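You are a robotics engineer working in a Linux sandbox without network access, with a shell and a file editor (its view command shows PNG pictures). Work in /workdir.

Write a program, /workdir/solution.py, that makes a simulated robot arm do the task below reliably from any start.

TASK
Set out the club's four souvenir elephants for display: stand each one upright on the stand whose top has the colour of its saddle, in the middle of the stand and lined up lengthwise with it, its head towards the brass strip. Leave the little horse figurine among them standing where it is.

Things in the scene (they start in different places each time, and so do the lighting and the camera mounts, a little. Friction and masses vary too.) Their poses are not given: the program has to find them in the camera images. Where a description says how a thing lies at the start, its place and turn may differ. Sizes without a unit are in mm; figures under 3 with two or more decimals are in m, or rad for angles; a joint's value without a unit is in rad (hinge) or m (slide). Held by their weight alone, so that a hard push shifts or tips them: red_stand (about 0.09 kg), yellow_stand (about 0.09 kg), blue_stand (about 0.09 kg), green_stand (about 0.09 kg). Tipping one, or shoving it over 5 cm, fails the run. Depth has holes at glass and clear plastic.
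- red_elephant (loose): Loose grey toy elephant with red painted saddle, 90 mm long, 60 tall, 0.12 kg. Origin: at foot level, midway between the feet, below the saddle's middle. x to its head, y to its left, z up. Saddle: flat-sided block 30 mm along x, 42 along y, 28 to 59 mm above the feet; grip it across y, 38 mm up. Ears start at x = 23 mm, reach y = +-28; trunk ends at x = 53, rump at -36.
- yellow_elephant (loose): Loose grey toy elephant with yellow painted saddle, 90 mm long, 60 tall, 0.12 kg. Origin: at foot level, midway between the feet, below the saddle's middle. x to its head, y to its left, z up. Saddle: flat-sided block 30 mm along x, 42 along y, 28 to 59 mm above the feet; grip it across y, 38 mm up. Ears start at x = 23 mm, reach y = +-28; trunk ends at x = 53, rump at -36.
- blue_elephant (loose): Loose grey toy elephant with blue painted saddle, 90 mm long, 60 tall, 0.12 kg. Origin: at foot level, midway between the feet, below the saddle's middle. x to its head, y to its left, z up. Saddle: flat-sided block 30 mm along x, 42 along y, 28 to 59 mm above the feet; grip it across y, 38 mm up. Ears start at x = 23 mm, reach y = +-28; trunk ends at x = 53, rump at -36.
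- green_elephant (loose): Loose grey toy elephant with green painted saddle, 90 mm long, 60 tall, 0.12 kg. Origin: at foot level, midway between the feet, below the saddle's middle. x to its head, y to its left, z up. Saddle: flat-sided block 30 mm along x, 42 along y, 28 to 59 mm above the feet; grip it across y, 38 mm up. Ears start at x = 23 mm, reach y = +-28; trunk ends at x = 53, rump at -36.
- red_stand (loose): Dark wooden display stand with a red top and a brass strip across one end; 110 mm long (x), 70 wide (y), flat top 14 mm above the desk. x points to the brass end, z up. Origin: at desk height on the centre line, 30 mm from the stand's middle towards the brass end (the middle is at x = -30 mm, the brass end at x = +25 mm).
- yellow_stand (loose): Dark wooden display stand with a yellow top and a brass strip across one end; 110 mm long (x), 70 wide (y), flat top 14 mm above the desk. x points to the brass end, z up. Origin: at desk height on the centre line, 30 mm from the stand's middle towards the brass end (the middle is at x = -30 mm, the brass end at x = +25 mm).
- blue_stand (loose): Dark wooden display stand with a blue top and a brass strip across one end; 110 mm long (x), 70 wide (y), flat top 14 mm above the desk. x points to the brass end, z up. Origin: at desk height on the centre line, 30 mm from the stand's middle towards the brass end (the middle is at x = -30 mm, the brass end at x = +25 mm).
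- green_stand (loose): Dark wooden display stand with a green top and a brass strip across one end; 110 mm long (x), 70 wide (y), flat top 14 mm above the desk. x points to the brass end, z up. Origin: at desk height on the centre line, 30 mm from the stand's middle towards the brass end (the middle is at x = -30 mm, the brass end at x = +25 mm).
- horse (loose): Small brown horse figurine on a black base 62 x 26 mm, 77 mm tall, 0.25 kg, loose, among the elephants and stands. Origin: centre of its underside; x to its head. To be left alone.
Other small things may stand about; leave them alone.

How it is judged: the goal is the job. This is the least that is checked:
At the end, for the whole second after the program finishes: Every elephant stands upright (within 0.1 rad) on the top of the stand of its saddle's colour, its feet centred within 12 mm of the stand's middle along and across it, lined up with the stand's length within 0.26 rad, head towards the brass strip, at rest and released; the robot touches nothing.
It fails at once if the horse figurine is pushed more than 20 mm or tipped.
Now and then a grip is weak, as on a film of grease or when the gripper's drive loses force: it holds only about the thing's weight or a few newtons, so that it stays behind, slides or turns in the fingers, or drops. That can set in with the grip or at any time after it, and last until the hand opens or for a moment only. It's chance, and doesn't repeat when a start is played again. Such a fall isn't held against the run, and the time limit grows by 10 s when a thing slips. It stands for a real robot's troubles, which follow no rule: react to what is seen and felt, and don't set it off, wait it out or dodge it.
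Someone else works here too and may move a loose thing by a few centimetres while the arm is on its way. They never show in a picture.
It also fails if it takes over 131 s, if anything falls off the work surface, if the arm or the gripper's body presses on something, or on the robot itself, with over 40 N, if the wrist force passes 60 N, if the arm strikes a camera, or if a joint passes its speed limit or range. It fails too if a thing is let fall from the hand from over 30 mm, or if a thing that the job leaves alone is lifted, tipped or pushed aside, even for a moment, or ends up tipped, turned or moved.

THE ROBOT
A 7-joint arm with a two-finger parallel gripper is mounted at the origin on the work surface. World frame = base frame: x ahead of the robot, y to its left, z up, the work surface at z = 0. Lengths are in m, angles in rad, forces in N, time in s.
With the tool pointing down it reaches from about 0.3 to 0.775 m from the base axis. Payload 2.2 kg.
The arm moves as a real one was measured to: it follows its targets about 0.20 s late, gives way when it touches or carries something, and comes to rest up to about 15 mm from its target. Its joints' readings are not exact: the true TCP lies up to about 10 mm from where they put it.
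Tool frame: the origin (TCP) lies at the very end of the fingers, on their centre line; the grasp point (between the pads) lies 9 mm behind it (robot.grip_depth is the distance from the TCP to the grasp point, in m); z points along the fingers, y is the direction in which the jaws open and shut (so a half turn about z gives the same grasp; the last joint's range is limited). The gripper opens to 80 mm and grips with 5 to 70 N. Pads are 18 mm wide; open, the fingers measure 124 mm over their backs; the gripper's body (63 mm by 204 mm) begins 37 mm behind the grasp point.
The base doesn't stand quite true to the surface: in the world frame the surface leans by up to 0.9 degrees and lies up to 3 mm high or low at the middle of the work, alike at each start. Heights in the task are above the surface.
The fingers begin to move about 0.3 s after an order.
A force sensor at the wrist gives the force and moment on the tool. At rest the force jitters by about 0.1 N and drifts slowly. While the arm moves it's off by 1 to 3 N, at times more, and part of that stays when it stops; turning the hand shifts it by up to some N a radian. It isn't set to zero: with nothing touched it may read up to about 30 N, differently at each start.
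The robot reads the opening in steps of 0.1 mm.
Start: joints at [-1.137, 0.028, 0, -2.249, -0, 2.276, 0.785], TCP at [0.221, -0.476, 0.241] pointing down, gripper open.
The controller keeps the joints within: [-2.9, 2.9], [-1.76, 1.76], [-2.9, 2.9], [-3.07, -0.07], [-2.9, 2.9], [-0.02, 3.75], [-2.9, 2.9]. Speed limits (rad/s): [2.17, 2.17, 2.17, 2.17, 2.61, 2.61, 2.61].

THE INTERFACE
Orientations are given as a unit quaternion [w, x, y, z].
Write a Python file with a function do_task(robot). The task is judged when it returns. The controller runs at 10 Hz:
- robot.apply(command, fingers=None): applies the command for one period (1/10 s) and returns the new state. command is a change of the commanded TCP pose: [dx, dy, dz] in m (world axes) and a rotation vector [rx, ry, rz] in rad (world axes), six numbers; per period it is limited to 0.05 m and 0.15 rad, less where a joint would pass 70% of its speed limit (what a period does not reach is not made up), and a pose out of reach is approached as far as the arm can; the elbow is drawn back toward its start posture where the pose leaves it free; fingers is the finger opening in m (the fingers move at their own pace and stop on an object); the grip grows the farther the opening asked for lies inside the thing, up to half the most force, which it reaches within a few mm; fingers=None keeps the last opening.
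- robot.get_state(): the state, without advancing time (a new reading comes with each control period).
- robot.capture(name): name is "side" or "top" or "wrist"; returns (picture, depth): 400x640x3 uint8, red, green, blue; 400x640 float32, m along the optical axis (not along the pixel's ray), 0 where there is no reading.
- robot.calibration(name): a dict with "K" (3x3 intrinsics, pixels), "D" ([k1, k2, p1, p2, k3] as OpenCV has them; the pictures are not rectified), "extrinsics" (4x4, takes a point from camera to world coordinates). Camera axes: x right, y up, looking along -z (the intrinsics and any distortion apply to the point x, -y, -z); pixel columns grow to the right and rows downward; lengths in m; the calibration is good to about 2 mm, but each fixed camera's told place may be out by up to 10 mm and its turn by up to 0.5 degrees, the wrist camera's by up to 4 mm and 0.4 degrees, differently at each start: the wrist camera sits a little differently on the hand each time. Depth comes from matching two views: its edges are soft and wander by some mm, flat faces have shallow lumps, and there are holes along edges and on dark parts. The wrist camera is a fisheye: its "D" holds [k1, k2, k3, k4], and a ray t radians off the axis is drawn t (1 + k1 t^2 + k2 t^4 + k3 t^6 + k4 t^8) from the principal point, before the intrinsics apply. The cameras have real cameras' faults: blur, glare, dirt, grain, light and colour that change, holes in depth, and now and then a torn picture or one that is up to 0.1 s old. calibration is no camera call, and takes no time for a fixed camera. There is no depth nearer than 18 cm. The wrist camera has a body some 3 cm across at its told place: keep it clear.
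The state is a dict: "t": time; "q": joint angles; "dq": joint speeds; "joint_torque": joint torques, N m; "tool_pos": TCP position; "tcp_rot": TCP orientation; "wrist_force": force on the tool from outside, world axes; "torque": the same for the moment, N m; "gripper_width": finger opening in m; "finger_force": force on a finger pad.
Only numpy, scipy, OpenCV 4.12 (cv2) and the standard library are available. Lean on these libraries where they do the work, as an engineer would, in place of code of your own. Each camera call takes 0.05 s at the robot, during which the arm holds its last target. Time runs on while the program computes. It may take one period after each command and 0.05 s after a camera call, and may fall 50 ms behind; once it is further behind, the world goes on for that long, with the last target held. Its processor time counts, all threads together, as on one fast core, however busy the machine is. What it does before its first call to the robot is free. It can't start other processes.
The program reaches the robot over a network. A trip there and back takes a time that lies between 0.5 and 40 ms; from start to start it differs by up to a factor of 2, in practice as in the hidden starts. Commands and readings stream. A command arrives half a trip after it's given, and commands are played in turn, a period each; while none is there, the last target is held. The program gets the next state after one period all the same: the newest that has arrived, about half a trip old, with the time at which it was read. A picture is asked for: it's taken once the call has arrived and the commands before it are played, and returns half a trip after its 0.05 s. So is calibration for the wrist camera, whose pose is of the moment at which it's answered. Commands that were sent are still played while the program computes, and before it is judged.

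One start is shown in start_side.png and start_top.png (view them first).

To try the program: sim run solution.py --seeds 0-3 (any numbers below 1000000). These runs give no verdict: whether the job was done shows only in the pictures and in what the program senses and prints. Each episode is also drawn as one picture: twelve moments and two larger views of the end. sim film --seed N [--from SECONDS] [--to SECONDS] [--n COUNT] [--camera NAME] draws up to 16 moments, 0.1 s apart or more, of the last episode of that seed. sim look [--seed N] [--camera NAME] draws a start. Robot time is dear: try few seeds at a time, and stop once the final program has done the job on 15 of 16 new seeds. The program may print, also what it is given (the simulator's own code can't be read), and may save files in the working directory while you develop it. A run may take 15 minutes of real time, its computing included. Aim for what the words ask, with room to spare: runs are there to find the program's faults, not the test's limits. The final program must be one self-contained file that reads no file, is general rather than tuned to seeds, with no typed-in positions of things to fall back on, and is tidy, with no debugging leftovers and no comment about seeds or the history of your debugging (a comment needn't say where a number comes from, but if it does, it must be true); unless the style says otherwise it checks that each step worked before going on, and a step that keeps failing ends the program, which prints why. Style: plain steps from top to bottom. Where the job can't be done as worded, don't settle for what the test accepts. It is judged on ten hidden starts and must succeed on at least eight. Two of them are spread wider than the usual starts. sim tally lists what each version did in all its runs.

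View /workdir/start_side.png

View /workdir/start_top.png

```bash
cd /workdir; ls -la; sim --help; sim run --help; sim look --help; sim film --help; nproc; python3 -c "import cv2,scipy,numpy;print(cv2.__version__,scipy.__version__,numpy.__version__)"; python3 -c "import matplotlib"
```

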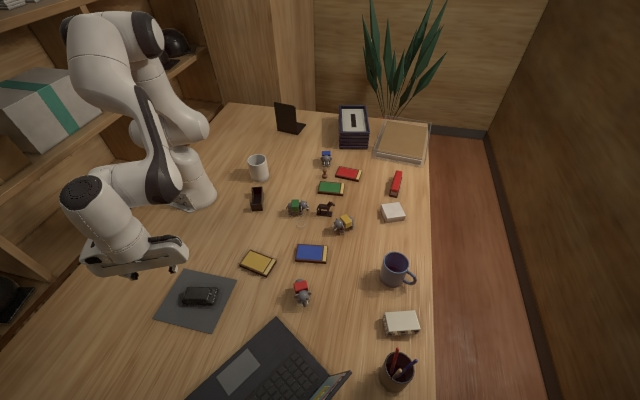

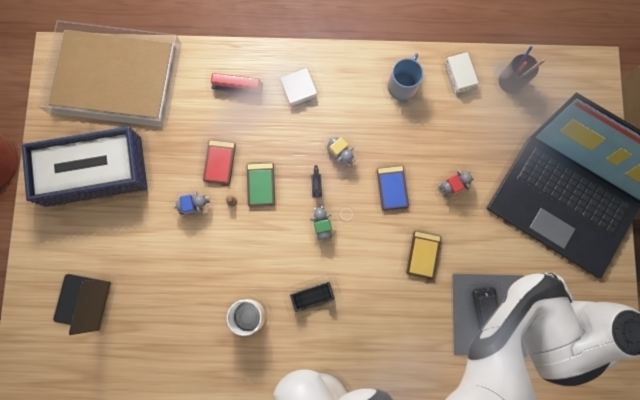

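```text
total 568
drwxr-xr-x  3 agent agent   4096 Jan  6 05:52 .
drwxr-xr-x 23 root  root    4096 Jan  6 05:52 ..
drwxr-xr-x  2 agent agent   4096 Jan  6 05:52 pics
-rw-r--r--  1 agent agent 290264 Jan  1  1970 start_side.png
-rw-r--r--  1 agent agent 274737 Jan  1  1970 start_top.png
usage: sim [-h] {run,look,film,tally} ...

positional arguments:
  {run,look,film,tally}

options:
  -h, --help            show this help message and exit
usage: sim run [-h] [--seeds SEEDS] [--film] program

positional arguments:
  program

options:
  -h, --help     show this help message and exit
  --seeds SEEDS
  --film
usage: sim look [-h] [--seed SEED] [--camera CAMERA]

options:
  -h, --help       show this help message and exit
  --seed SEED
  --camera CAMERA
usage: sim film [-h] [--seed SEED] [--from START] [--to STOP] [--n N]
                [--camera CAMERA]

options:
  -h, --help       show this help message and exit
  --seed SEED
  --from START
  --to STOP
  --n N
  --camera CAMERA
4
4.12.0 1.16.1 2.3.5
Traceback (most recent call last):
  File "<string>", line 1, in <module>
    import matplotlib
ModuleNotFoundError: No module named 'matplotlib'
```

```bash
cd /workdir; for s in 1 2 3 4 5 6; do sim look --seed $s --camera top; done; sim look --seed 1 --camera wrist; ls pics; sim tally
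```

```text
picture: /workdir/pics/look_1.png
picture: /workdir/pics/look_2.png
picture: /workdir/pics/look_3.png
picture: /workdir/pics/look_4.png
picture: /workdir/pics/look_5.png
picture: /workdir/pics/look_6.png
picture: /workdir/pics/look_7.png
look_1.png
look_2.png
look_3.png
look_4.png
look_5.png
look_6.png
look_7.png
no runs yet
```

```bash
cd /workdir; python3 -c "
import cv2,numpy as np
I=[cv2.imread(f'pics/look_{i}.png') for i in range(1,7)]
print(I[0].shape)
cv2.imwrite('m.png',np.vstack([np.hstack(I[i:i+2]) for i in (0,2,4)]))"
```

View /workdir/m.png

View /workdir/pics/look_7.png

```text
(400, 640, 3)
```

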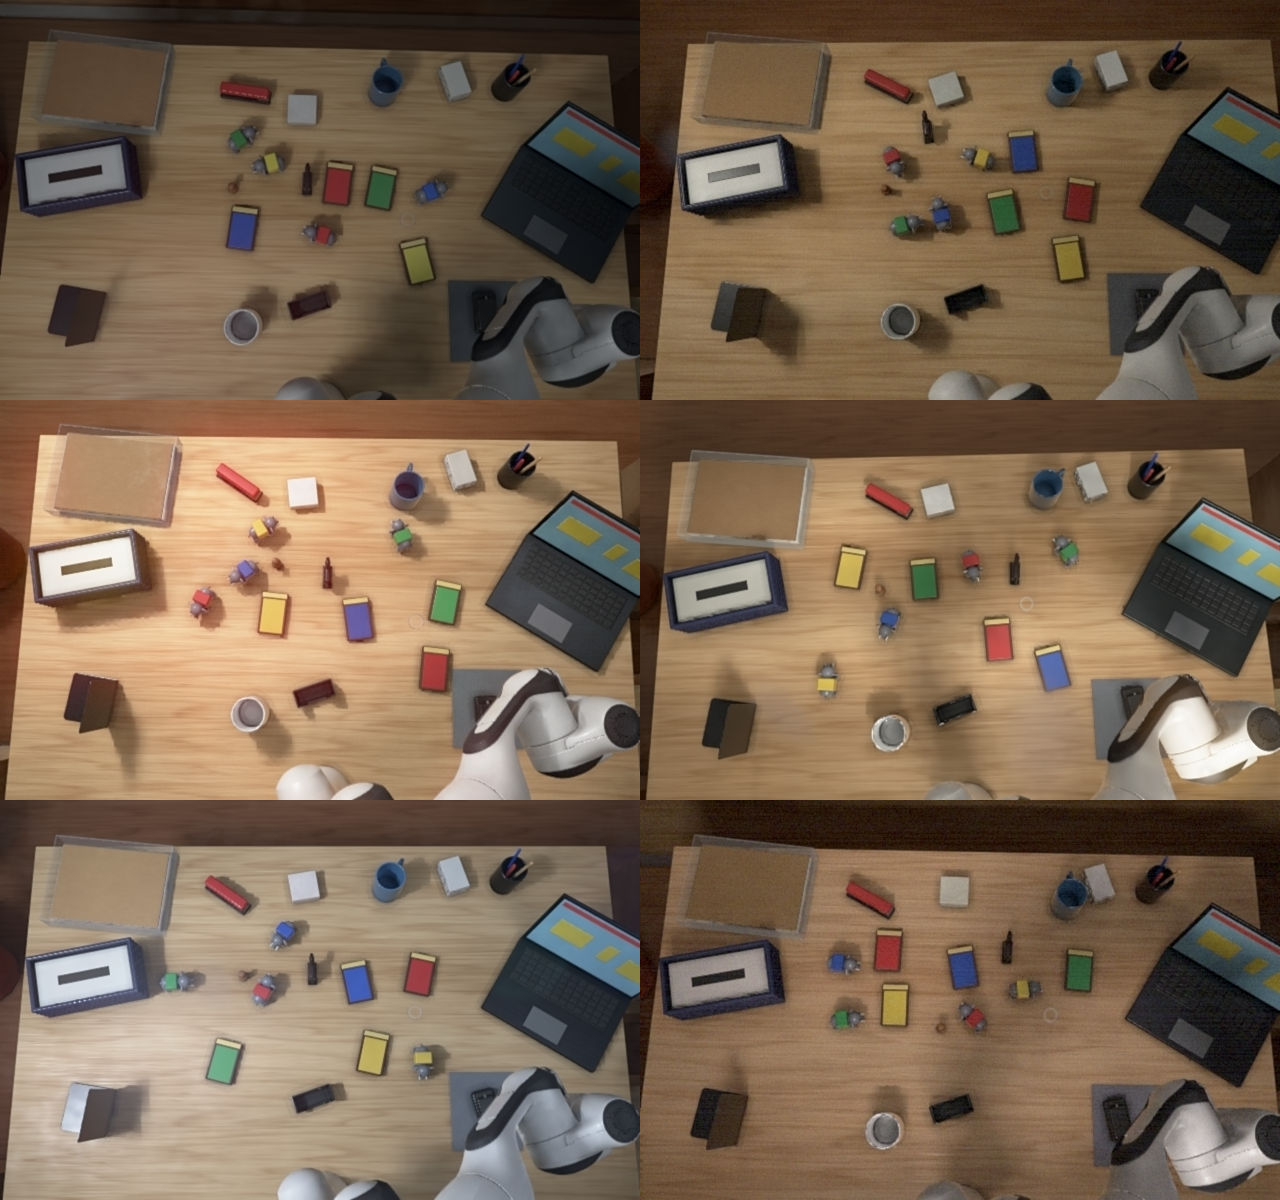

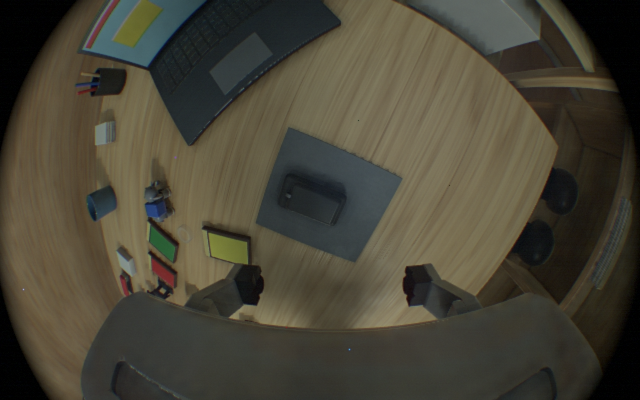

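```bash
cd /workdir; mkdir -p data; cat > probe.py <<'E'
import numpy as np, pickle, time, os
from scipy.spatial.transform import Rotation as R
def rot(s): 
    q=s['tcp_rot']; return R.from_quat([q[1],q[2],q[3],q[0]])
def do_task(robot):
    out={'shots':[], 'log':[]}
    s=robot.get_state(); print(s, robot.grip_depth)
    def shot(n):
        im,d=robot.capture(n); c=robot.calibration(n); out['shots'].append((n,im,d,c,robot.get_state()))
    for n in ('top','top','top','side','side','wrist'): shot(n)
    for n in ('top','side','wrist'): print(robot.calibration(n))
    cmd=[np.array(s['tool_pos']),rot(s)]
    def go(p,yaw,T,hold=8):
        Rg=R.from_euler('z',yaw)*R.from_euler('x',np.pi)
        p0,R0=cmd; rv=(Rg*R0.inv()).as_rotvec(); n=int(T*10); prev=0
        for i in range(1,n+hold+1):
            u=min(1,i/n); u=u**3*(10-15*u+6*u*u)
            st=robot.apply(np.r_[(np.array(p)-p0)*(u-prev),rv*(u-prev)]); prev=u
            out['log'].append((p0+(np.array(p)-p0)*u,(R.from_rotvec(rv*u)*R0).as_quat(),st))
        cmd[:]=[np.array(p),Rg]
        print(st['t'],p,np.round((st['tool_pos']-np.array(p))*1000,1),np.round((rot(st)*Rg.inv()).as_rotvec(),4),np.round(st['q'],2),np.round(st['wrist_force'],1))
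    go([0.45,-0.2,0.25],0,2.0); shot('wrist');shot('top');shot('side')
    go([0.5,0.0,0.2],0,1.5); shot('wrist');shot('top');shot('side')
    go([0.5,0.2,0.15],0,1.5); shot('wrist');shot('top');shot('side')
    go([0.5,0.2,0.15],1.5,2); shot('wrist');shot('top');shot('side')
    go([0.55,0.0,0.13],-1.5,3.5); shot('wrist');shot('top');shot('side')
    pickle.dump(out,open('data/probe_%d.pkl'%len(os.listdir('data')),'wb'))
E
sim run probe.py --seeds 1
```

```text
seed 1: ran (17.81 s, 0.06 s of it while the program computed)
  peaks (forces smoothed over 0.04 s; joint_speed as a share of its limit): {'wrist_N': 1.0, 'joint_speed': 0.52}
  printed:
    {'t': 0.0, 'q': array([-1.13709526e+00,  2.82760256e-02,  1.37253498e-04, -2.24825369e+00,
            6.57407063e-07,  2.27643678e+00,  7.85398734e-01]), 'dq': array([-0.00262804,  0.00015108,  0.00349756,  0.00266945,  0.00198843,
            0.00259284,  0.00131366]), 'joint_torque': array([-2.07185394e-01, -2.90679770e+01, -1.66127053e-01,  2.08430204e+01,
            4.82358488e-01,  2.25953350e+00, -1.85466858e-02]), 'tool_pos': array([ 0.22075729, -0.47651373,  0.24106736]), 'tcp_rot': array([-2.68612601e-05,  8.42720185e-01, -5.38351825e-01, -3.79792250e-05]), 'wrist_force': array([  2.64784036, -16.61981518,  -7.57259871]), 'torque': array([ 0.03919673, -0.01213562,  0.01040734]), 'finger_force': 0.0, 'gripper_width': 0.080446} 0.0088
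    {'K': array([[539.6,   0. , 319.5],
           [  0. , 539.6, 199.5],
           [  0. ,   0. ,   1. ]]), 'D': array([0., 0., 0., 0., 0.]), 'extrinsics': array([[ 0.01420437,  0.98217211, -0.18744646,  0.25276822],
           [-0.99980987,  0.01645594,  0.01046109,  0.02730288],
           [ 0.0133592 ,  0.18726222,  0.98221912,  1.37572595],
           [ 0.        ,  0.        ,  0.        ,  1.        ]])}
    {'K': array([[291.01111111,   0.        , 317.72777778],
           [  0.        , 291.01111111, 204.23333333],
           [  0.        ,   0.        ,   1.        ]]), 'D': array([0., 0., 0., 0., 0.]), 'extrinsics': array([[ 0.96055433, -0.2008053 ,  0.19238661,  0.71844613],
           [ 0.27808969,  0.69664019, -0.66133091, -0.74674056],
           [-0.00122549,  0.688745  ,  0.72500264,  0.87911749],
           [ 0.        ,  0.        ,  0.        ,  1.        ]])}
    {'K': array([[213.91,   0.  , 338.01],
           [  0.  , 214.27, 203.65],
           [  0.  ,   0.  ,   1.  ]]), 'D': array([-0.01836, -0.00679,  0.00144, -0.0001 ]), 'extrinsics': array([[-9.07216105e-01,  3.95253297e-01,  1.43992259e-01,
             2.51214853e-01],
           [-4.20664551e-01, -8.51985926e-01, -3.11707101e-01,
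            -5.44566483e-01],
           [-5.23881342e-04, -3.43358141e-01,  9.39204404e-01,
             3.33287983e-01],
           [ 0.00000000e+00,  0.00000000e+00,  0.00000000e+00,
             1.00000000e+00]])}
    3.3417 [0.45, -0.2, 0.25] [-5.2  1.  -1.5] [-0.0124  0.0081 -0.0099] [-0.63 -0.09  0.21 -2.37  0.01  2.28  0.37] [  2.7 -15.7  -7.7]
    5.9167 [0.5, 0.0, 0.2] [-6.2 -0.6 -0.5] [0.0079 0.0094 0.0092] [-0.24  0.02  0.23 -2.38  0.01  2.39  0.77] [  2.7 -16.1  -7.4]
    8.5 [0.5, 0.2, 0.15] [-5.4 -3.6 -0.4] [0.0012 0.0136 0.0065] [ 0.18  0.22  0.2  -2.27 -0.06  2.47  1.2 ] [  3.2 -15.8  -7.2]
    11.575 [0.5, 0.2, 0.15] [-4.8 -2.4 -0.1] [-0.0014  0.0092 -0.0161] [ 0.2   0.22  0.18 -2.27 -0.06  2.48 -0.28] [  2.6 -15.7  -7.6]
    16.1583 [0.55, 0.0, 0.13] [-6.6  0.  -0.9] [0.005  0.0134 0.058 ] [ 0.2   0.29 -0.2  -2.24  0.1   2.5   2.15] [  2.3 -16.5  -7.6]
seed 1 drawn, picture: /workdir/pics/film_1_1.png
1 run
```

```bash
cd /workdir; cat > v.py <<'E'
import pickle,cv2,numpy as np
from scipy.spatial.transform import Rotation as R
np.set_printoptions(precision=4,suppress=True,linewidth=160)
o=pickle.load(open('data/probe_0.pkl','rb'))
W=[s for s in o['shots'] if s[0]=='wrist']
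def dv(d,a,b):
    v=cv2.applyColorMap(np.clip((d-a)/(b-a)*255,0,255).astype(np.uint8),cv2.COLORMAP_TURBO); v[d==0]=0; return v
cv2.imwrite('m.png',np.vstack([np.hstack([s[1][...,::-1],dv(s[2],.15,.4)]) for s in W[1:]]))
for s in W:
    st=s[4];q=st['tcp_rot'];T=np.eye(4);T[:3,:3]=R.from_quat([*q[1:],q[0]]).as_matrix();T[:3,3]=st['tool_pos']
    print(st['t']);print(np.linalg.inv(T)@s[3]['extrinsics'])
for p,q,st in o['log'][:60]:
    print(round(st['t'],3),p,(st['tool_pos']-p)*1000,st['wrist_force'])
s=o['shots'][0]
d=s[2];K=s[3]['K'];E=s[3]['extrinsics']
v,u=np.mgrid[:400,:640]
P=np.stack([(u-K[0,2])/K[0,0]*d,-(v-K[1,2])/K[1,1]*d,-d],-1)@E[:3,:3].T+E[:3,3]
z=P[...,2].copy(); z[d==0]=0
cv2.imwrite('m2.png',np.vstack([cv2.resize(x[60:300,150:500],None,fx=3,fy=3,interpolation=cv2.INTER_NEAREST) for x in (s[1][...,::-1],dv(z,-.02,.08))]))
E
python3 v.py
```

View /workdir/m.png

View /workdir/m2.png

```text
0.5083
[[ 0.0004  0.9392  0.3433  0.0745]
 [ 1.     -0.0005  0.0004  0.001 ]
 [ 0.0005  0.3433 -0.9392 -0.0922]
 [ 0.      0.      0.      1.    ]]
3.4583
[[ 0.0003  0.9392  0.3433  0.0745]
 [ 1.     -0.0005  0.0004  0.001 ]
 [ 0.0005  0.3433 -0.9392 -0.0922]
 [ 0.      0.      0.      1.    ]]
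6.0333
[[ 0.0003  0.9392  0.3433  0.0745]
 [ 1.     -0.0005  0.0004  0.001 ]
 [ 0.0005  0.3433 -0.9392 -0.0922]
 [ 0.      0.      0.      1.    ]]
8.6167
[[ 0.0003  0.9392  0.3433  0.0745]
 [ 1.     -0.0005  0.0004  0.001 ]
 [ 0.0005  0.3433 -0.9392 -0.0922]
 [ 0.      0.      0.      1.    ]]
11.6917
[[ 0.0003  0.9392  0.3433  0.0745]
 [ 1.     -0.0005  0.0004  0.001 ]
 [ 0.0005  0.3433 -0.9392 -0.0922]
 [ 0.      0.      0.      1.    ]]
16.275
[[ 0.0003  0.9392  0.3433  0.0745]
 [ 1.     -0.0005  0.0004  0.001 ]
 [ 0.0005  0.3433 -0.9392 -0.0922]
 [ 0.      0.      0.      1.    ]]
0.642 [ 0.221  -0.4762  0.2411] [-0.2658 -0.3208 -0.0103] [  2.6198 -16.5075  -7.4164]
0.742 [ 0.2227 -0.4741  0.2411] [-1.963  -2.3679 -0.0736] [  2.6682 -16.7126  -7.3639]
0.842 [ 0.2269 -0.4692  0.2413] [-5.9661 -7.2964 -0.2385] [  2.5495 -16.6792  -7.3651]
0.942 [ 0.234  -0.4605  0.2416] [-11.6468 -15.1967  -0.576 ] [  1.9018 -16.2576  -7.4177]
1.042 [ 0.2445 -0.4479  0.242 ] [-17.7345 -24.9403  -1.7522] [  1.788  -17.3855  -6.2698]
1.142 [ 0.2581 -0.4314  0.2425] [-23.4891 -35.3453  -4.1392] [  1.1237 -17.      -8.4773]
1.242 [ 0.2747 -0.4115  0.2432] [-28.5683 -45.0429  -6.6275] [  1.8795 -17.237   -8.0186]
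1.342 [ 0.2935 -0.3887  0.2439] [-32.6611 -53.06    -8.1182] [  3.1209 -17.2108  -6.737 ]
1.442 [ 0.314  -0.364   0.2447] [-35.5385 -58.8374  -8.478 ] [  4.8966 -16.1106  -8.8632]
1.542 [ 0.3354 -0.3383  0.2455] [-37.1536 -62.0416  -8.0946] [  2.3771 -16.5594  -7.0805]
1.642 [ 0.3567 -0.3125  0.2464] [-37.5459 -62.5876  -7.3961] [  1.2021 -14.1801  -8.4298]
1.742 [ 0.3772 -0.2878  0.2472] [-36.7639 -60.6287  -6.6417] [  1.4268 -15.8965  -8.6193]
1.842 [ 0.3961 -0.265   0.2479] [-34.7077 -56.3557  -5.9299] [  3.2196 -15.4804  -4.6542]
1.942 [ 0.4126 -0.2451  0.2485] [-31.3446 -50.1265  -5.2679] [  5.3464 -14.0374  -8.2671]
2.042 [ 0.4263 -0.2286  0.2491] [-27.2886 -42.301   -4.9778] [  2.6472 -15.4254  -6.8743]
2.142 [ 0.4367 -0.216   0.2495] [-23.7159 -32.9712  -5.4869] [  3.5526 -13.5161  -7.9224]
2.242 [ 0.4439 -0.2074  0.2498] [-20.1534 -23.2135  -5.7041] [  5.0545 -14.4706  -8.4206]
2.342 [ 0.448  -0.2024  0.2499] [-15.8506 -14.3061  -4.8366] [  3.1536 -14.6232  -7.2305]
2.442 [ 0.4497 -0.2003  0.25  ] [-11.326   -7.0416  -3.3207] [  2.5965 -15.7746  -7.389 ]
2.542 [ 0.45 -0.2   0.25] [-7.6314 -1.8265 -1.9983] [  2.858  -15.1716  -7.4983]
2.642 [ 0.45 -0.2   0.25] [-5.6079  0.9583 -1.2763] [  3.3634 -15.3156  -7.2425]
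2.742 [ 0.45 -0.2   0.25] [-5.0199  1.681  -1.0979] [  2.7907 -15.9074  -7.5881]
2.842 [ 0.45 -0.2   0.25] [-5.1383  1.28   -1.1965] [  2.8245 -15.7278  -7.637 ]
2.942 [ 0.45 -0.2   0.25] [-5.3427  0.7518 -1.3476] [  2.3776 -15.9299  -7.5779]
3.042 [ 0.45 -0.2   0.25] [-5.3972  0.546  -1.4562] [  2.6298 -15.9552  -7.7578]
3.142 [ 0.45 -0.2   0.25] [-5.3283  0.6379 -1.501 ] [  2.712  -15.7815  -7.6013]
3.242 [ 0.45 -0.2   0.25] [-5.2359  0.8217 -1.4911] [  2.6974 -15.6395  -7.5103]
3.342 [ 0.45 -0.2   0.25] [-5.1639  0.9713 -1.4599] [  2.6531 -15.6579  -7.7301]
3.717 [ 0.4501 -0.1995  0.2499] [-5.1999  0.6458 -1.3021] [  2.7069 -15.8088  -7.5695]
3.817 [ 0.451  -0.1962  0.249 ] [-6.0184 -2.6409 -0.4889] [  3.0667 -15.7617  -7.7975]
3.917 [ 0.4529 -0.1884  0.2471] [-7.735  -9.8577  1.3654] [  2.3333 -15.6739  -7.7491]
4.017 [ 0.4561 -0.1756  0.2439] [ -9.9744 -20.3224   4.1897] [  2.3024 -16.1601  -7.797 ]
4.117 [ 0.4605 -0.158   0.2395] [-12.1498 -32.3605   7.6602] [  3.2363 -16.7005  -7.0749]
4.217 [ 0.4659 -0.1365  0.2341] [-13.6417 -44.0859  11.3565] [  2.7507 -17.4238  -7.4167]
4.317 [ 0.4719 -0.1125  0.2281] [-13.8255 -53.0104  14.3769] [  3.7101 -17.291   -7.5726]
4.417 [ 0.4781 -0.0875  0.2219] [-13.4714 -57.174   15.81  ] [  3.3566 -17.1764  -6.7487]
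4.517 [ 0.4841 -0.0635  0.2159] [-12.902  -56.5239  15.9087] [  3.9327 -15.7653  -6.761 ]
4.617 [ 0.4895 -0.042   0.2105] [-12.1216 -51.8136  15.1089] [  3.6285 -15.8517  -7.0349]
4.717 [ 0.4939 -0.0244  0.2061] [-11.0243 -43.9527  13.6256] [  3.8097 -16.3797  -7.461 ]
4.817 [ 0.4971 -0.0116  0.2029] [ -9.9644 -33.9046  11.1791] [  3.015  -15.3915  -7.844 ]
4.917 [ 0.499  -0.0038  0.201 ] [ -9.2126 -22.8887   7.8319] [  2.5806 -15.0801  -8.1221]
5.017 [ 0.4999 -0.0005  0.2001] [ -8.5451 -12.4951   4.2579] [  2.8254 -15.9136  -6.846 ]
5.117 [0.5 0.  0.2] [-7.9192 -4.3705  1.2655] [  2.9955 -15.4167  -7.459 ]
5.217 [0.5 0.  0.2] [-7.3598  0.1215 -0.3487] [  3.0799 -14.9735  -7.6187]
5.317 [0.5 0.  0.2] [-6.8864  1.1712 -0.7717] [  2.9026 -15.5214  -7.2041]
5.417 [0.5 0.  0.2] [-6.5036  0.4084 -0.6486] [  3.0533 -15.9137  -7.5806]
5.517 [0.5 0.  0.2] [-6.2789 -0.4678 -0.4752] [  2.9444 -16.0627  -7.0434]
5.617 [0.5 0.  0.2] [-6.1969 -0.8257 -0.4161] [  2.7885 -15.816   -7.3578]
5.717 [0.5 0.  0.2] [-6.1888 -0.7905 -0.4254] [  2.7164 -15.8062  -7.424 ]
5.817 [0.5 0.  0.2] [-6.1922 -0.6575 -0.4429] [  2.7712 -15.8813  -7.4391]
5.917 [0.5 0.  0.2] [-6.1959 -0.5792 -0.4587] [  2.7278 -16.0788  -7.4256]
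6.3 [0.5    0.0005 0.1999] [-6.1987 -1.0452 -0.3526] [  2.743  -15.9402  -7.383 ]
6.4 [0.5    0.0038 0.199 ] [-6.201  -4.3863  0.4681] [  2.5974 -15.998   -7.246 ]
6.5 [0.5    0.0116 0.1971] [ -6.2157 -11.6612   2.3199] [  2.8945 -16.4332  -7.4551]
6.6 [0.5    0.0244 0.1939] [ -6.1138 -21.8567   5.049 ] [  3.0105 -16.3241  -7.7172]
6.7 [0.5    0.042  0.1895] [ -5.8363 -32.8644   8.19  ] [  1.7796 -18.0971  -6.7203]
6.8 [0.5    0.0635 0.1841] [ -5.564  -43.0584  11.1608] [  2.4576 -16.0196  -8.7461]
6.9 [0.5    0.0875 0.1781] [ -5.6341 -50.898   13.4288] [  3.1484 -16.9226  -7.9994]
7.0 [0.5    0.1125 0.1719] [ -6.3351 -54.9795  14.7218] [  2.6046 -16.8588  -7.5277]
7.1 [0.5    0.1365 0.1659] [ -7.283  -55.1895  15.2206] [  2.2216 -15.5201  -6.9818]
```

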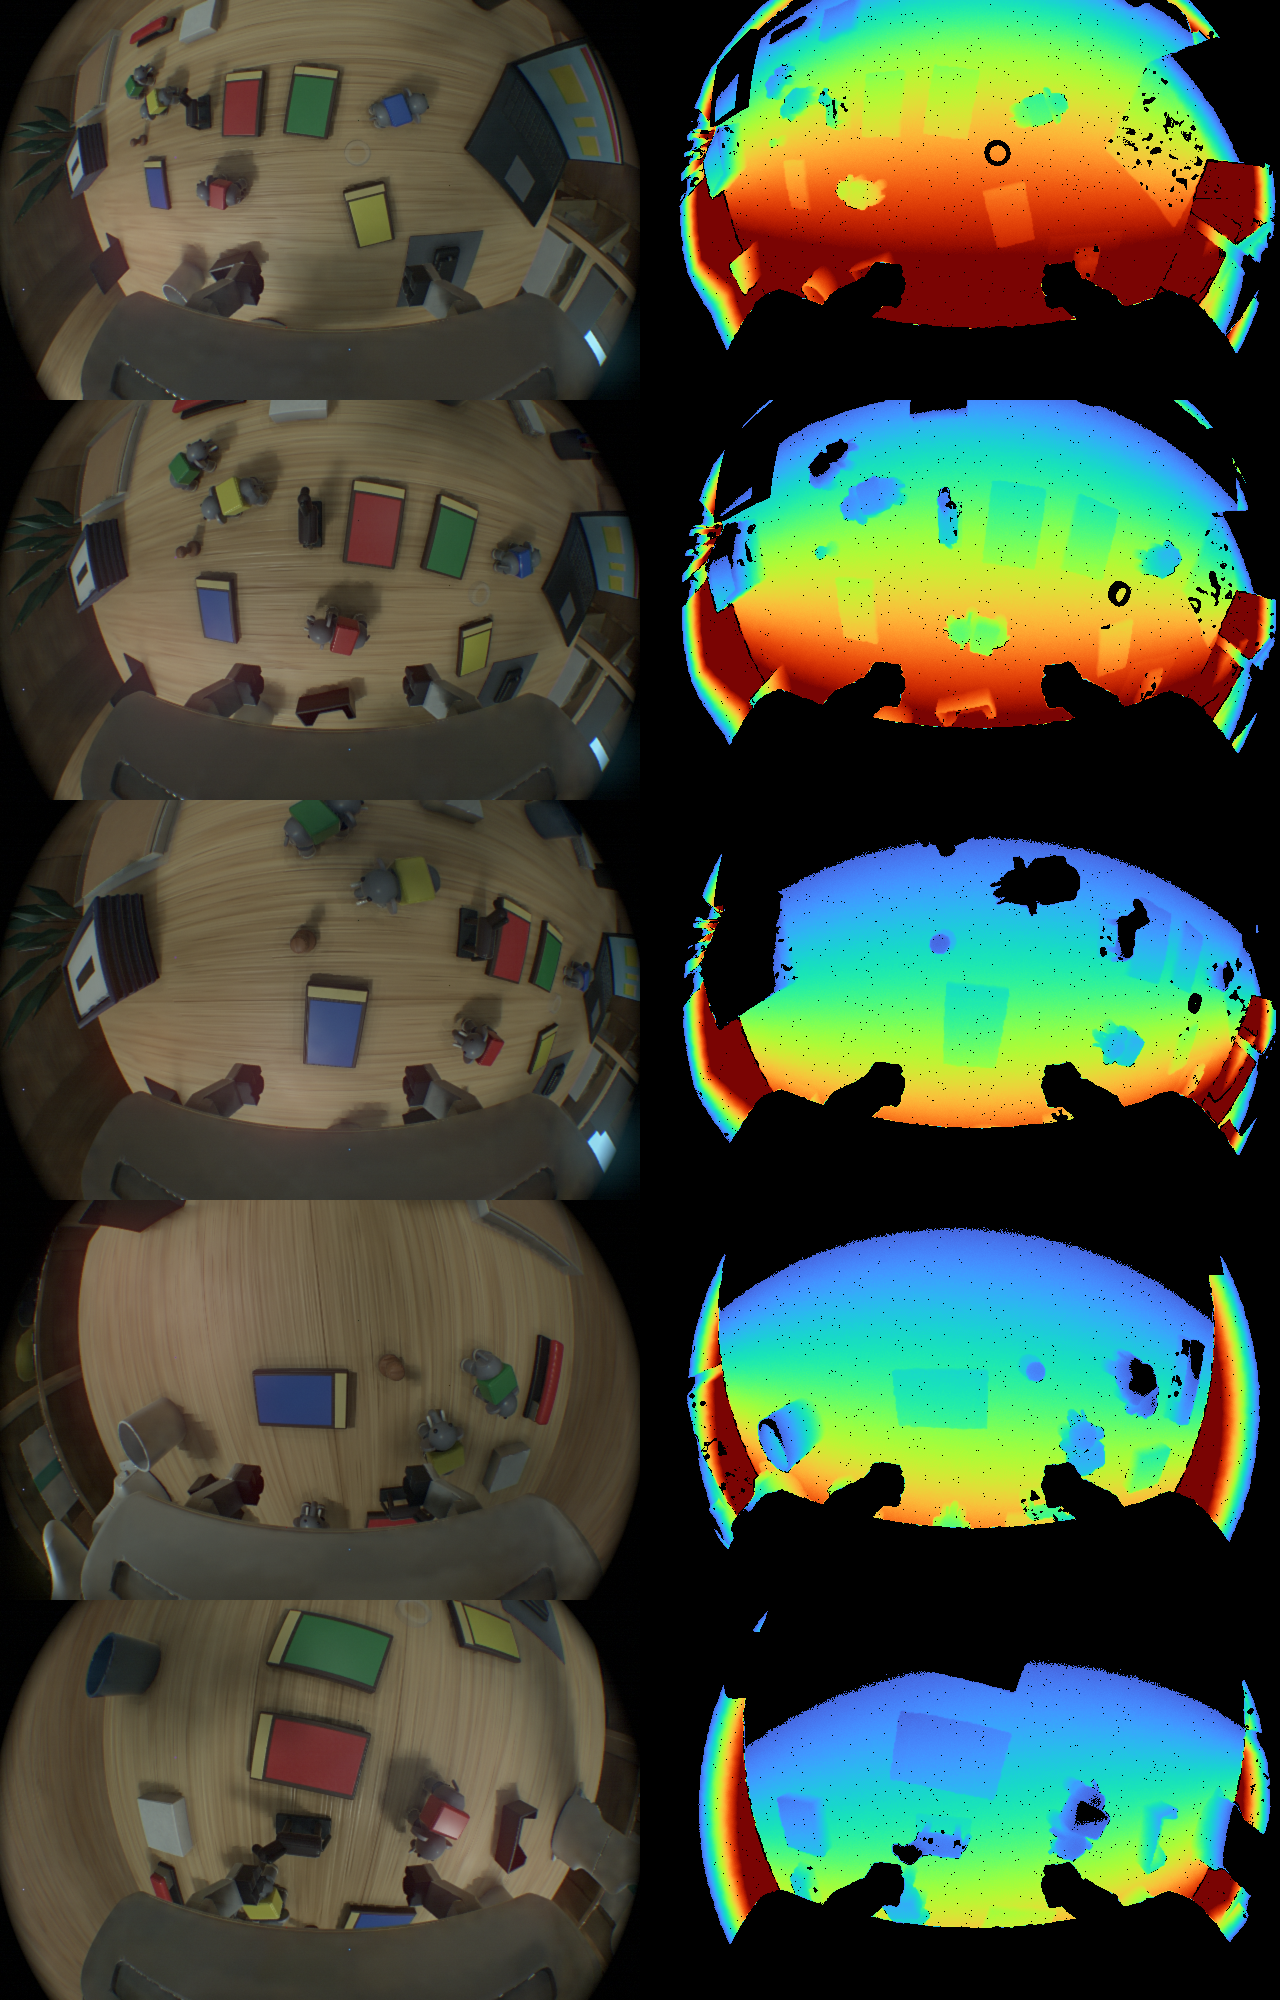

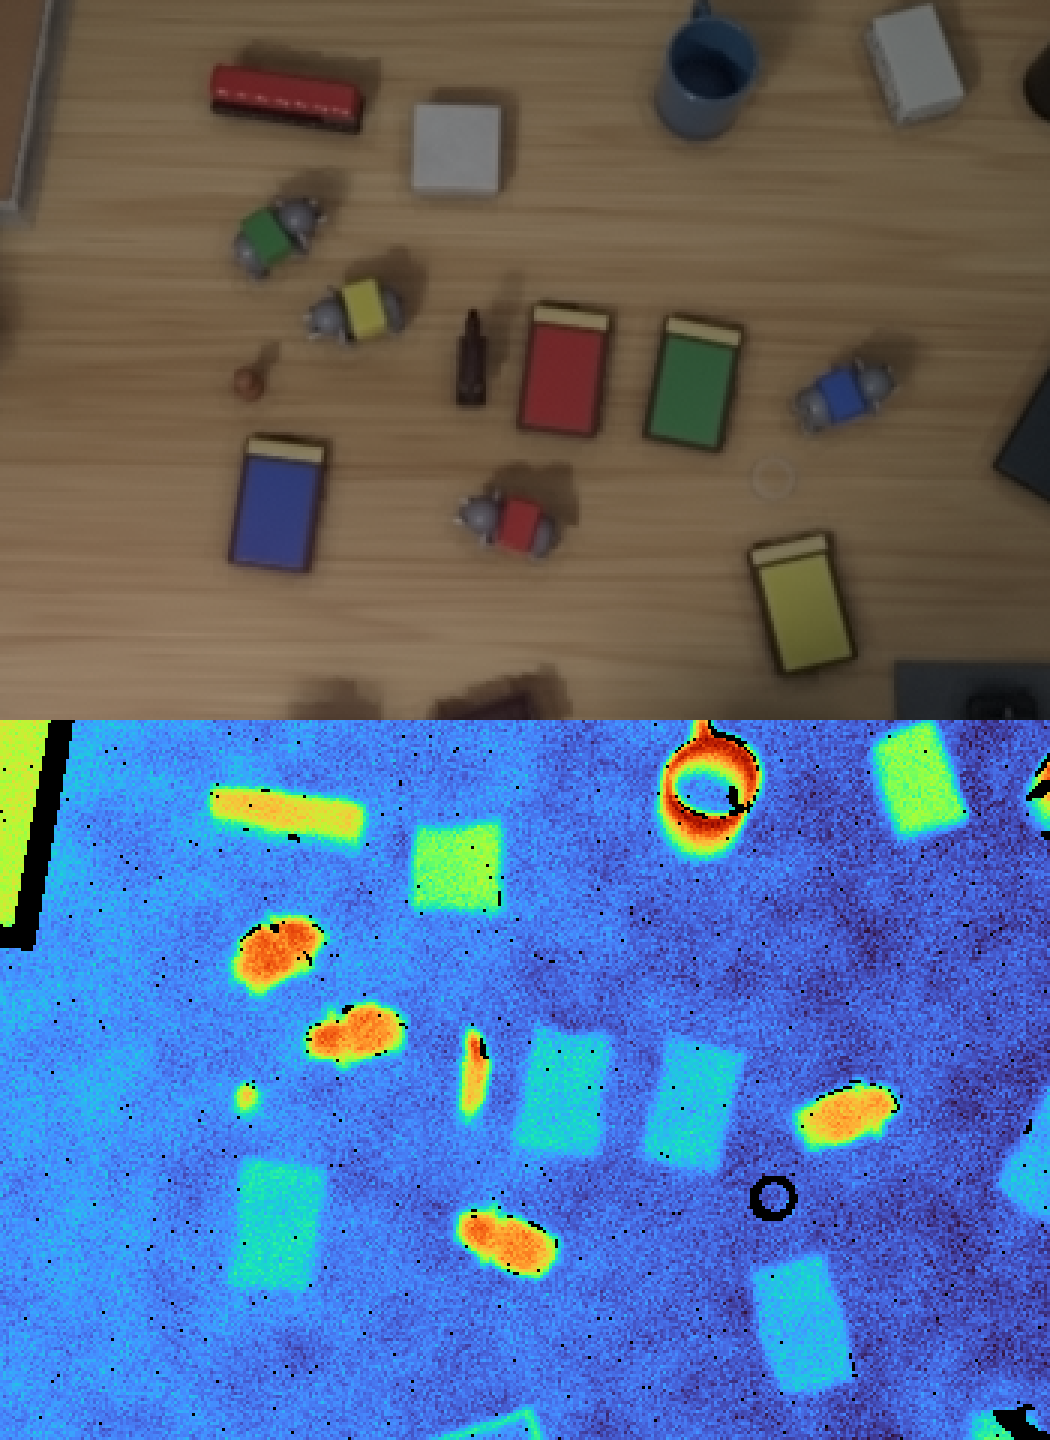

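```bash
cd /workdir; cat > grab.py <<'E'
import pickle, hashlib
def do_task(robot):
    sh=[robot.capture('top') for _ in range(3)]
    c=robot.calibration('top')
    name=hashlib.md5(c['extrinsics'].tobytes()).hexdigest()[:6]
    pickle.dump((sh,c),open('data/top_%s.pkl'%name,'wb')); print(name)
E
sim run grab.py --seeds 2-13 | grep -v -e peaks -e printed -e drawn
cat > v2.py <<'E'
import pickle,cv2,numpy as np
from scipy.spatial.transform import Rotation as R
np.set_printoptions(precision=4,suppress=True,linewidth=160)
o=pickle.load(open('data/probe_0.pkl','rb'))
def plane(P):
    P=P[(abs(P[:,2])<.03)&(P[:,0]>.3)&(P[:,0]<.75)&(abs(P[:,1])<.4)]
    k=np.ones(len(P),bool);A=np.c_[P[:,0]-.5,P[:,1],np.ones(len(P))]
    for t in (.01,.006,.004,.003,.003):
        c=np.linalg.lstsq(A[k],P[k,2],rcond=None)[0]; r=P[:,2]-A@c;k=abs(r)<t
    return c,r[k].std()
v,u=np.mgrid[:400,:640]
for n,im,d,c,st in o['shots']:
    K=c['K'];E=c['extrinsics'];uv=np.stack([u,v],-1).reshape(-1,1,2).astype(float)
    xy=(cv2.fisheye.undistortPoints(uv,K,c['D']) if n=='wrist' else cv2.undistortPoints(uv,K,c['D'])).reshape(400,640,2)
    P=np.stack([xy[...,0]*d,-xy[...,1]*d,-d],-1)@E[:3,:3].T+E[:3,3]
    m=(d>0)&(np.linalg.norm(xy,axis=2)<1)
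    print(n,plane(P[m]))
L=o['log'];ref=np.array([l[0] for l in L]);x=np.array([l[2]['tool_pos'] for l in L])
dr=np.diff(ref,axis=0);dx=np.diff(x,axis=0)
A=np.stack([dr[8-k:len(dr)-k].ravel() for k in range(8)],1);h=np.linalg.lstsq(A,dx[8:].ravel(),rcond=None)[0];print(h,h.sum())
for l in L[-50:]:
    q=l[2]['tcp_rot'];print((R.from_quat([*q[1:],q[0]])*R.from_quat(l[1]).inv()).as_rotvec(),l[2]['q'],(l[2]['tool_pos']-l[0])*1000)
W=[s for s in o['shots'] if s[0]=='wrist']
g=lambda a:(255*(a/255.)**.6).astype(np.uint8)
cv2.imwrite('m.png',g(np.hstack([cv2.resize(W[3][1][0:150,270:460,::-1],None,fx=4,fy=4,interpolation=cv2.INTER_CUBIC),cv2.resize(W[5][1][130:280,350:540,::-1],None,fx=4,fy=4,interpolation=cv2.INTER_CUBIC)])))
E
python3 v2.py
```

View /workdir/m.png

```text
seed 2: ran (1.57 s)
    bdf322
seed 3: ran (1.53 s)
    fbaf90
seed 4: ran (1.53 s)
    ba632d
seed 5: ran (1.55 s)
    cfd970
seed 6: ran (1.55 s)
    638252
seed 7: ran (1.57 s)
    729a07
seed 8: ran (1.56 s)
    9d0838
seed 9: ran (1.53 s)
    367b6d
seed 10: ran (1.56 s)
    c70bfd
seed 11: ran (1.59 s, 0.05 s of it while the program computed)
    3dea17
seed 12: ran (1.54 s)
    14ac32
seed 13: ran (1.57 s)
    eb3929
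12 run
top (array([ 0.0025,  0.0133, -0.0058]), np.float64(0.0016424595656818178))
top (array([ 0.003 ,  0.0128, -0.006 ]), np.float64(0.0016375783079250663))
top (array([ 0.0021,  0.0125, -0.0059]), np.float64(0.0016457107637941602))
side (array([-0.0005,  0.006 , -0.002 ]), np.float64(0.0016017842457124172))
side (array([-0.0009,  0.006 , -0.002 ]), np.float64(0.001620981214662107))
wrist (array([ 0.0006, -0.0151, -0.007 ]), np.float64(0.0008989934528937412))
wrist (array([ 0.0159, -0.0097,  0.0004]), np.float64(0.0008215827946640189))
top (array([ 0.0031,  0.0128, -0.006 ]), np.float64(0.0016509613163352985))
side (array([-0.0003,  0.0063, -0.0019]), np.float64(0.001612952106257406))
wrist (array([ 0.0224, -0.0018,  0.0029]), np.float64(0.0007583889482349843))
top (array([ 0.0025,  0.0134, -0.0058]), np.float64(0.001644483744210367))
side (array([-0.0008,  0.0054, -0.0023]), np.float64(0.0016001444679974402))
wrist (array([0.0252, 0.0072, 0.0028]), np.float64(0.000699958074211263))
top (array([ 0.0013,  0.0132, -0.0056]), np.float64(0.0016447896541883257))
side (array([-0.0005,  0.0054, -0.0022]), np.float64(0.0016132874034706104))
wrist (array([0.0249, 0.003 , 0.0037]), np.float64(0.0007091529263016863))
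top (array([ 0.0007,  0.014 , -0.0057]), np.float64(0.0016434327786787497))
side (array([-0.0005,  0.0059, -0.0021]), np.float64(0.0016131372052160648))
wrist (array([0.0264, 0.0022, 0.0019]), np.float64(0.0006908315668396188))
top (array([ 0.0011,  0.0131, -0.0059]), np.float64(0.0016468573530008196))
side (array([-0.0005,  0.0054, -0.0021]), np.float64(0.0016062851859924895))
[-0.0149  0.2691  0.1783  0.5824 -0.1403  0.5647 -0.5771  0.1267] 0.9890034015016639
[ 0.0045  0.0117 -0.026 ] [ 0.1703  0.2181  0.2092 -2.272  -0.0588  2.4754 -0.2673] [-5.4589 -0.8875  0.445 ]
[ 0.0044  0.0116 -0.022 ] [ 0.1707  0.2181  0.2083 -2.272  -0.0588  2.4755 -0.2718] [-5.3252 -1.1679  0.4319]
[ 0.0036  0.0112 -0.0201] [ 0.174   0.2181  0.2039 -2.272  -0.0588  2.4757 -0.2746] [-5.0701 -1.764   0.3485]
[ 0.0024  0.0107 -0.0189] [ 0.1797  0.2181  0.1977 -2.272  -0.0588  2.476  -0.2762] [-4.894  -2.1779  0.2257]
[ 0.0011  0.0102 -0.0179] [ 0.1863  0.2181  0.1911 -2.272  -0.0588  2.4763 -0.277 ] [-4.8307 -2.306   0.1023]
[-0.0002  0.0097 -0.017 ] [ 0.1931  0.2181  0.1847 -2.272  -0.0588  2.4765 -0.2775] [-4.8169 -2.318  -0.0165]
[-0.0014  0.0092 -0.0161] [ 0.1996  0.2181  0.1784 -2.272  -0.0588  2.4768 -0.278 ] [-4.7858 -2.3676 -0.126 ]
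[-0.004   0.0081 -0.0139] [ 0.2131  0.2181  0.165  -2.2719 -0.0588  2.4773 -0.2791] [-4.6875 -2.5302 -0.3359]
[-0.0042  0.008  -0.0094] [ 0.2141  0.2181  0.1638 -2.2719 -0.0588  2.4773 -0.2792] [-4.6903 -2.3659 -0.3085]
[-0.005   0.0077  0.0016] [ 0.2176  0.2181  0.1598 -2.2718 -0.0588  2.4774 -0.2793] [-4.7295 -1.9335 -0.2825]
[-0.006   0.0073  0.0218] [ 0.2225  0.2181  0.1541 -2.2718 -0.0588  2.4776 -0.2793] [-4.8381 -1.1125 -0.2275]
[-0.0073  0.0069  0.0523] [ 0.2277  0.2181  0.1469 -2.2718 -0.0588  2.4778 -0.2793] [-4.9097 -0.1118 -0.1148]
[-0.0089  0.0064  0.0893] [ 0.2326  0.2181  0.1382 -2.2718 -0.0588  2.4781 -0.2747] [-4.8336  0.8253  0.0681]
[-0.0108  0.0059  0.124 ] [ 0.2375  0.2181  0.1283 -2.2718 -0.0588  2.4784 -0.2554] [-4.7304  1.9982  0.3408]
[-0.0128  0.0055  0.1578] [ 0.2427  0.218   0.1171 -2.2718 -0.0586  2.4788 -0.2223] [-4.6984  3.6158  0.7   ]
[-0.0137  0.0056  0.191 ] [ 0.2484  0.2181  0.1042 -2.2718 -0.0559  2.4791 -0.1775] [-4.7487  5.6768  1.1431]
[-0.014   0.0059  0.2234] [ 0.2543  0.2181  0.0896 -2.2718 -0.0514  2.4795 -0.1214] [-4.7881  7.8722  1.6788]
[-0.014   0.0063  0.2545] [ 0.26    0.2181  0.0732 -2.2718 -0.046   2.4798 -0.0537] [-4.7541  9.9661  2.3059]
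[-0.014   0.0067  0.2836] [ 0.2653  0.2183  0.0552 -2.2718 -0.0399  2.4804  0.0252] [-4.654  11.871   2.9179]
[-0.0139  0.0072  0.3102] [ 0.2704  0.2191  0.0359 -2.2718 -0.0333  2.4813  0.115 ] [-4.5362 13.5557  3.3748]
[-0.0138  0.0079  0.3338] [ 0.2751  0.2205  0.0153 -2.2718 -0.0262  2.4826  0.2147] [-4.4512 15.0011  3.6647]
[-0.0137  0.0087  0.3537] [ 0.2794  0.2223 -0.0062 -2.2718 -0.0186  2.4841  0.3235] [-4.4321 16.1722  3.832 ]
[-0.0136  0.0095  0.3699] [ 0.2833  0.2244 -0.0284 -2.2718 -0.0107  2.4858  0.4397] [-4.5051 17.0513  3.9312]
[-0.0134  0.0103  0.3836] [ 0.2865  0.2268 -0.0507 -2.2718 -0.0024  2.4875  0.5604] [-4.7014 17.6287  3.9764]
[-0.0132  0.011   0.3959] [ 0.2887  0.2294 -0.0728 -2.2718  0.006   2.4894  0.6827] [-5.0398 17.9032  3.973 ]
[-0.0128  0.0118  0.4061] [ 0.29    0.2323 -0.0943 -2.2718  0.0148  2.4914  0.8054] [-5.5316 17.8427  3.9052]
[-0.0123  0.0125  0.4128] [ 0.2905  0.2353 -0.1152 -2.2718  0.0237  2.4934  0.9282] [-6.18   17.4614  3.7738]
[-0.0117  0.0132  0.4142] [ 0.2907  0.2386 -0.1356 -2.2718  0.0328  2.4955  1.0512] [-6.9824 16.7935  3.5733]
[-0.011   0.0138  0.4085] [ 0.2908  0.2419 -0.1553 -2.2718  0.0421  2.4976  1.1747] [-7.9322 15.9148  3.3066]
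[-0.0103  0.0142  0.3954] [ 0.2908  0.2454 -0.1741 -2.2718  0.0514  2.4996  1.2975] [-8.9971 14.8639  2.9846]
[-0.0097  0.0147  0.3766] [ 0.2908  0.2488 -0.1918 -2.2718  0.0605  2.5016  1.417 ] [-10.1373  13.6916   2.6162]
[-0.0092  0.0151  0.3535] [ 0.2908  0.2526 -0.2081 -2.2707  0.0691  2.5027  1.5307] [-11.0278  12.49     2.3435]
[-0.0089  0.0152  0.3272] [ 0.2908  0.2571 -0.2228 -2.2676  0.0772  2.5028  1.637 ] [-11.3138  11.3211   2.2515]
[-0.009   0.0149  0.2984] [ 0.2908  0.2622 -0.2357 -2.2633  0.0845  2.5028  1.7345] [-11.1211  10.1892   2.1817]
[-0.0094  0.0146  0.268 ] [ 0.2908  0.2675 -0.2468 -2.2587  0.0908  2.5028  1.8223] [-10.7245   9.0832   2.0066]
[-0.01    0.0142  0.2368] [ 0.2903  0.2726 -0.2555 -2.2543  0.0958  2.5028  1.8997] [-10.241    8.0145   1.7266]
[-0.0104  0.014   0.2054] [ 0.287   0.2772 -0.2601 -2.2502  0.0993  2.5028  1.966 ] [-9.702   6.7863  1.3675]
[-0.0107  0.0138  0.1748] [ 0.2813  0.281  -0.2613 -2.2465  0.1011  2.5028  2.0208] [-9.1231  5.1999  1.0058]
[-0.0113  0.0136  0.1459] [ 0.2751  0.284  -0.2613 -2.2435  0.1015  2.5028  2.0643] [-8.5531  3.2247  0.6998]
[-0.012   0.0134  0.1198] [ 0.2698  0.2863 -0.2613 -2.2411  0.1015  2.5028  2.0967] [-8.0349  1.0768  0.482 ]
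[-0.0124  0.0131  0.0979] [ 0.2654  0.2878 -0.2611 -2.2395  0.1015  2.5028  2.119 ] [-7.601  -0.9032  0.3447]
[-0.0118  0.0129  0.0819] [ 0.2597  0.2885 -0.2578 -2.2384  0.1015  2.5028  2.1332] [-7.2872 -2.0464  0.2277]
[-0.01    0.0128  0.0726] [ 0.2522  0.2887 -0.2509 -2.2377  0.1015  2.5028  2.1416] [-7.1065 -2.1722  0.1084]
[-0.0078  0.0129  0.0678] [ 0.2442  0.2887 -0.2428 -2.2373  0.1015  2.5028  2.1463] [-7.0013 -1.8042 -0.0345]
[-0.0055  0.0129  0.0651] [ 0.2362  0.2887 -0.2345 -2.2369  0.1015  2.5028  2.149 ] [-6.9279 -1.3531 -0.1982]
[-0.0032  0.013   0.0632] [ 0.2282  0.2887 -0.2264 -2.2365  0.1015  2.5028  2.1507] [-6.8666 -0.9827 -0.3562]
[-0.0011  0.0131  0.0617] [ 0.2204  0.2887 -0.2186 -2.2362  0.1015  2.5028  2.1519] [-6.8073 -0.7012 -0.5025]
[0.001  0.0132 0.0604] [ 0.2129  0.2887 -0.211  -2.2359  0.1015  2.5028  2.1529] [-6.7462 -0.4596 -0.6339]
[0.0031 0.0133 0.0592] [ 0.2056  0.2887 -0.2038 -2.2356  0.1015  2.5028  2.1539] [-6.6884 -0.2213 -0.755 ]
[0.005  0.0134 0.058 ] [ 0.1986  0.2887 -0.1968 -2.2353  0.1015  2.5028  2.1547] [-6.6365  0.0299 -0.8696]
```

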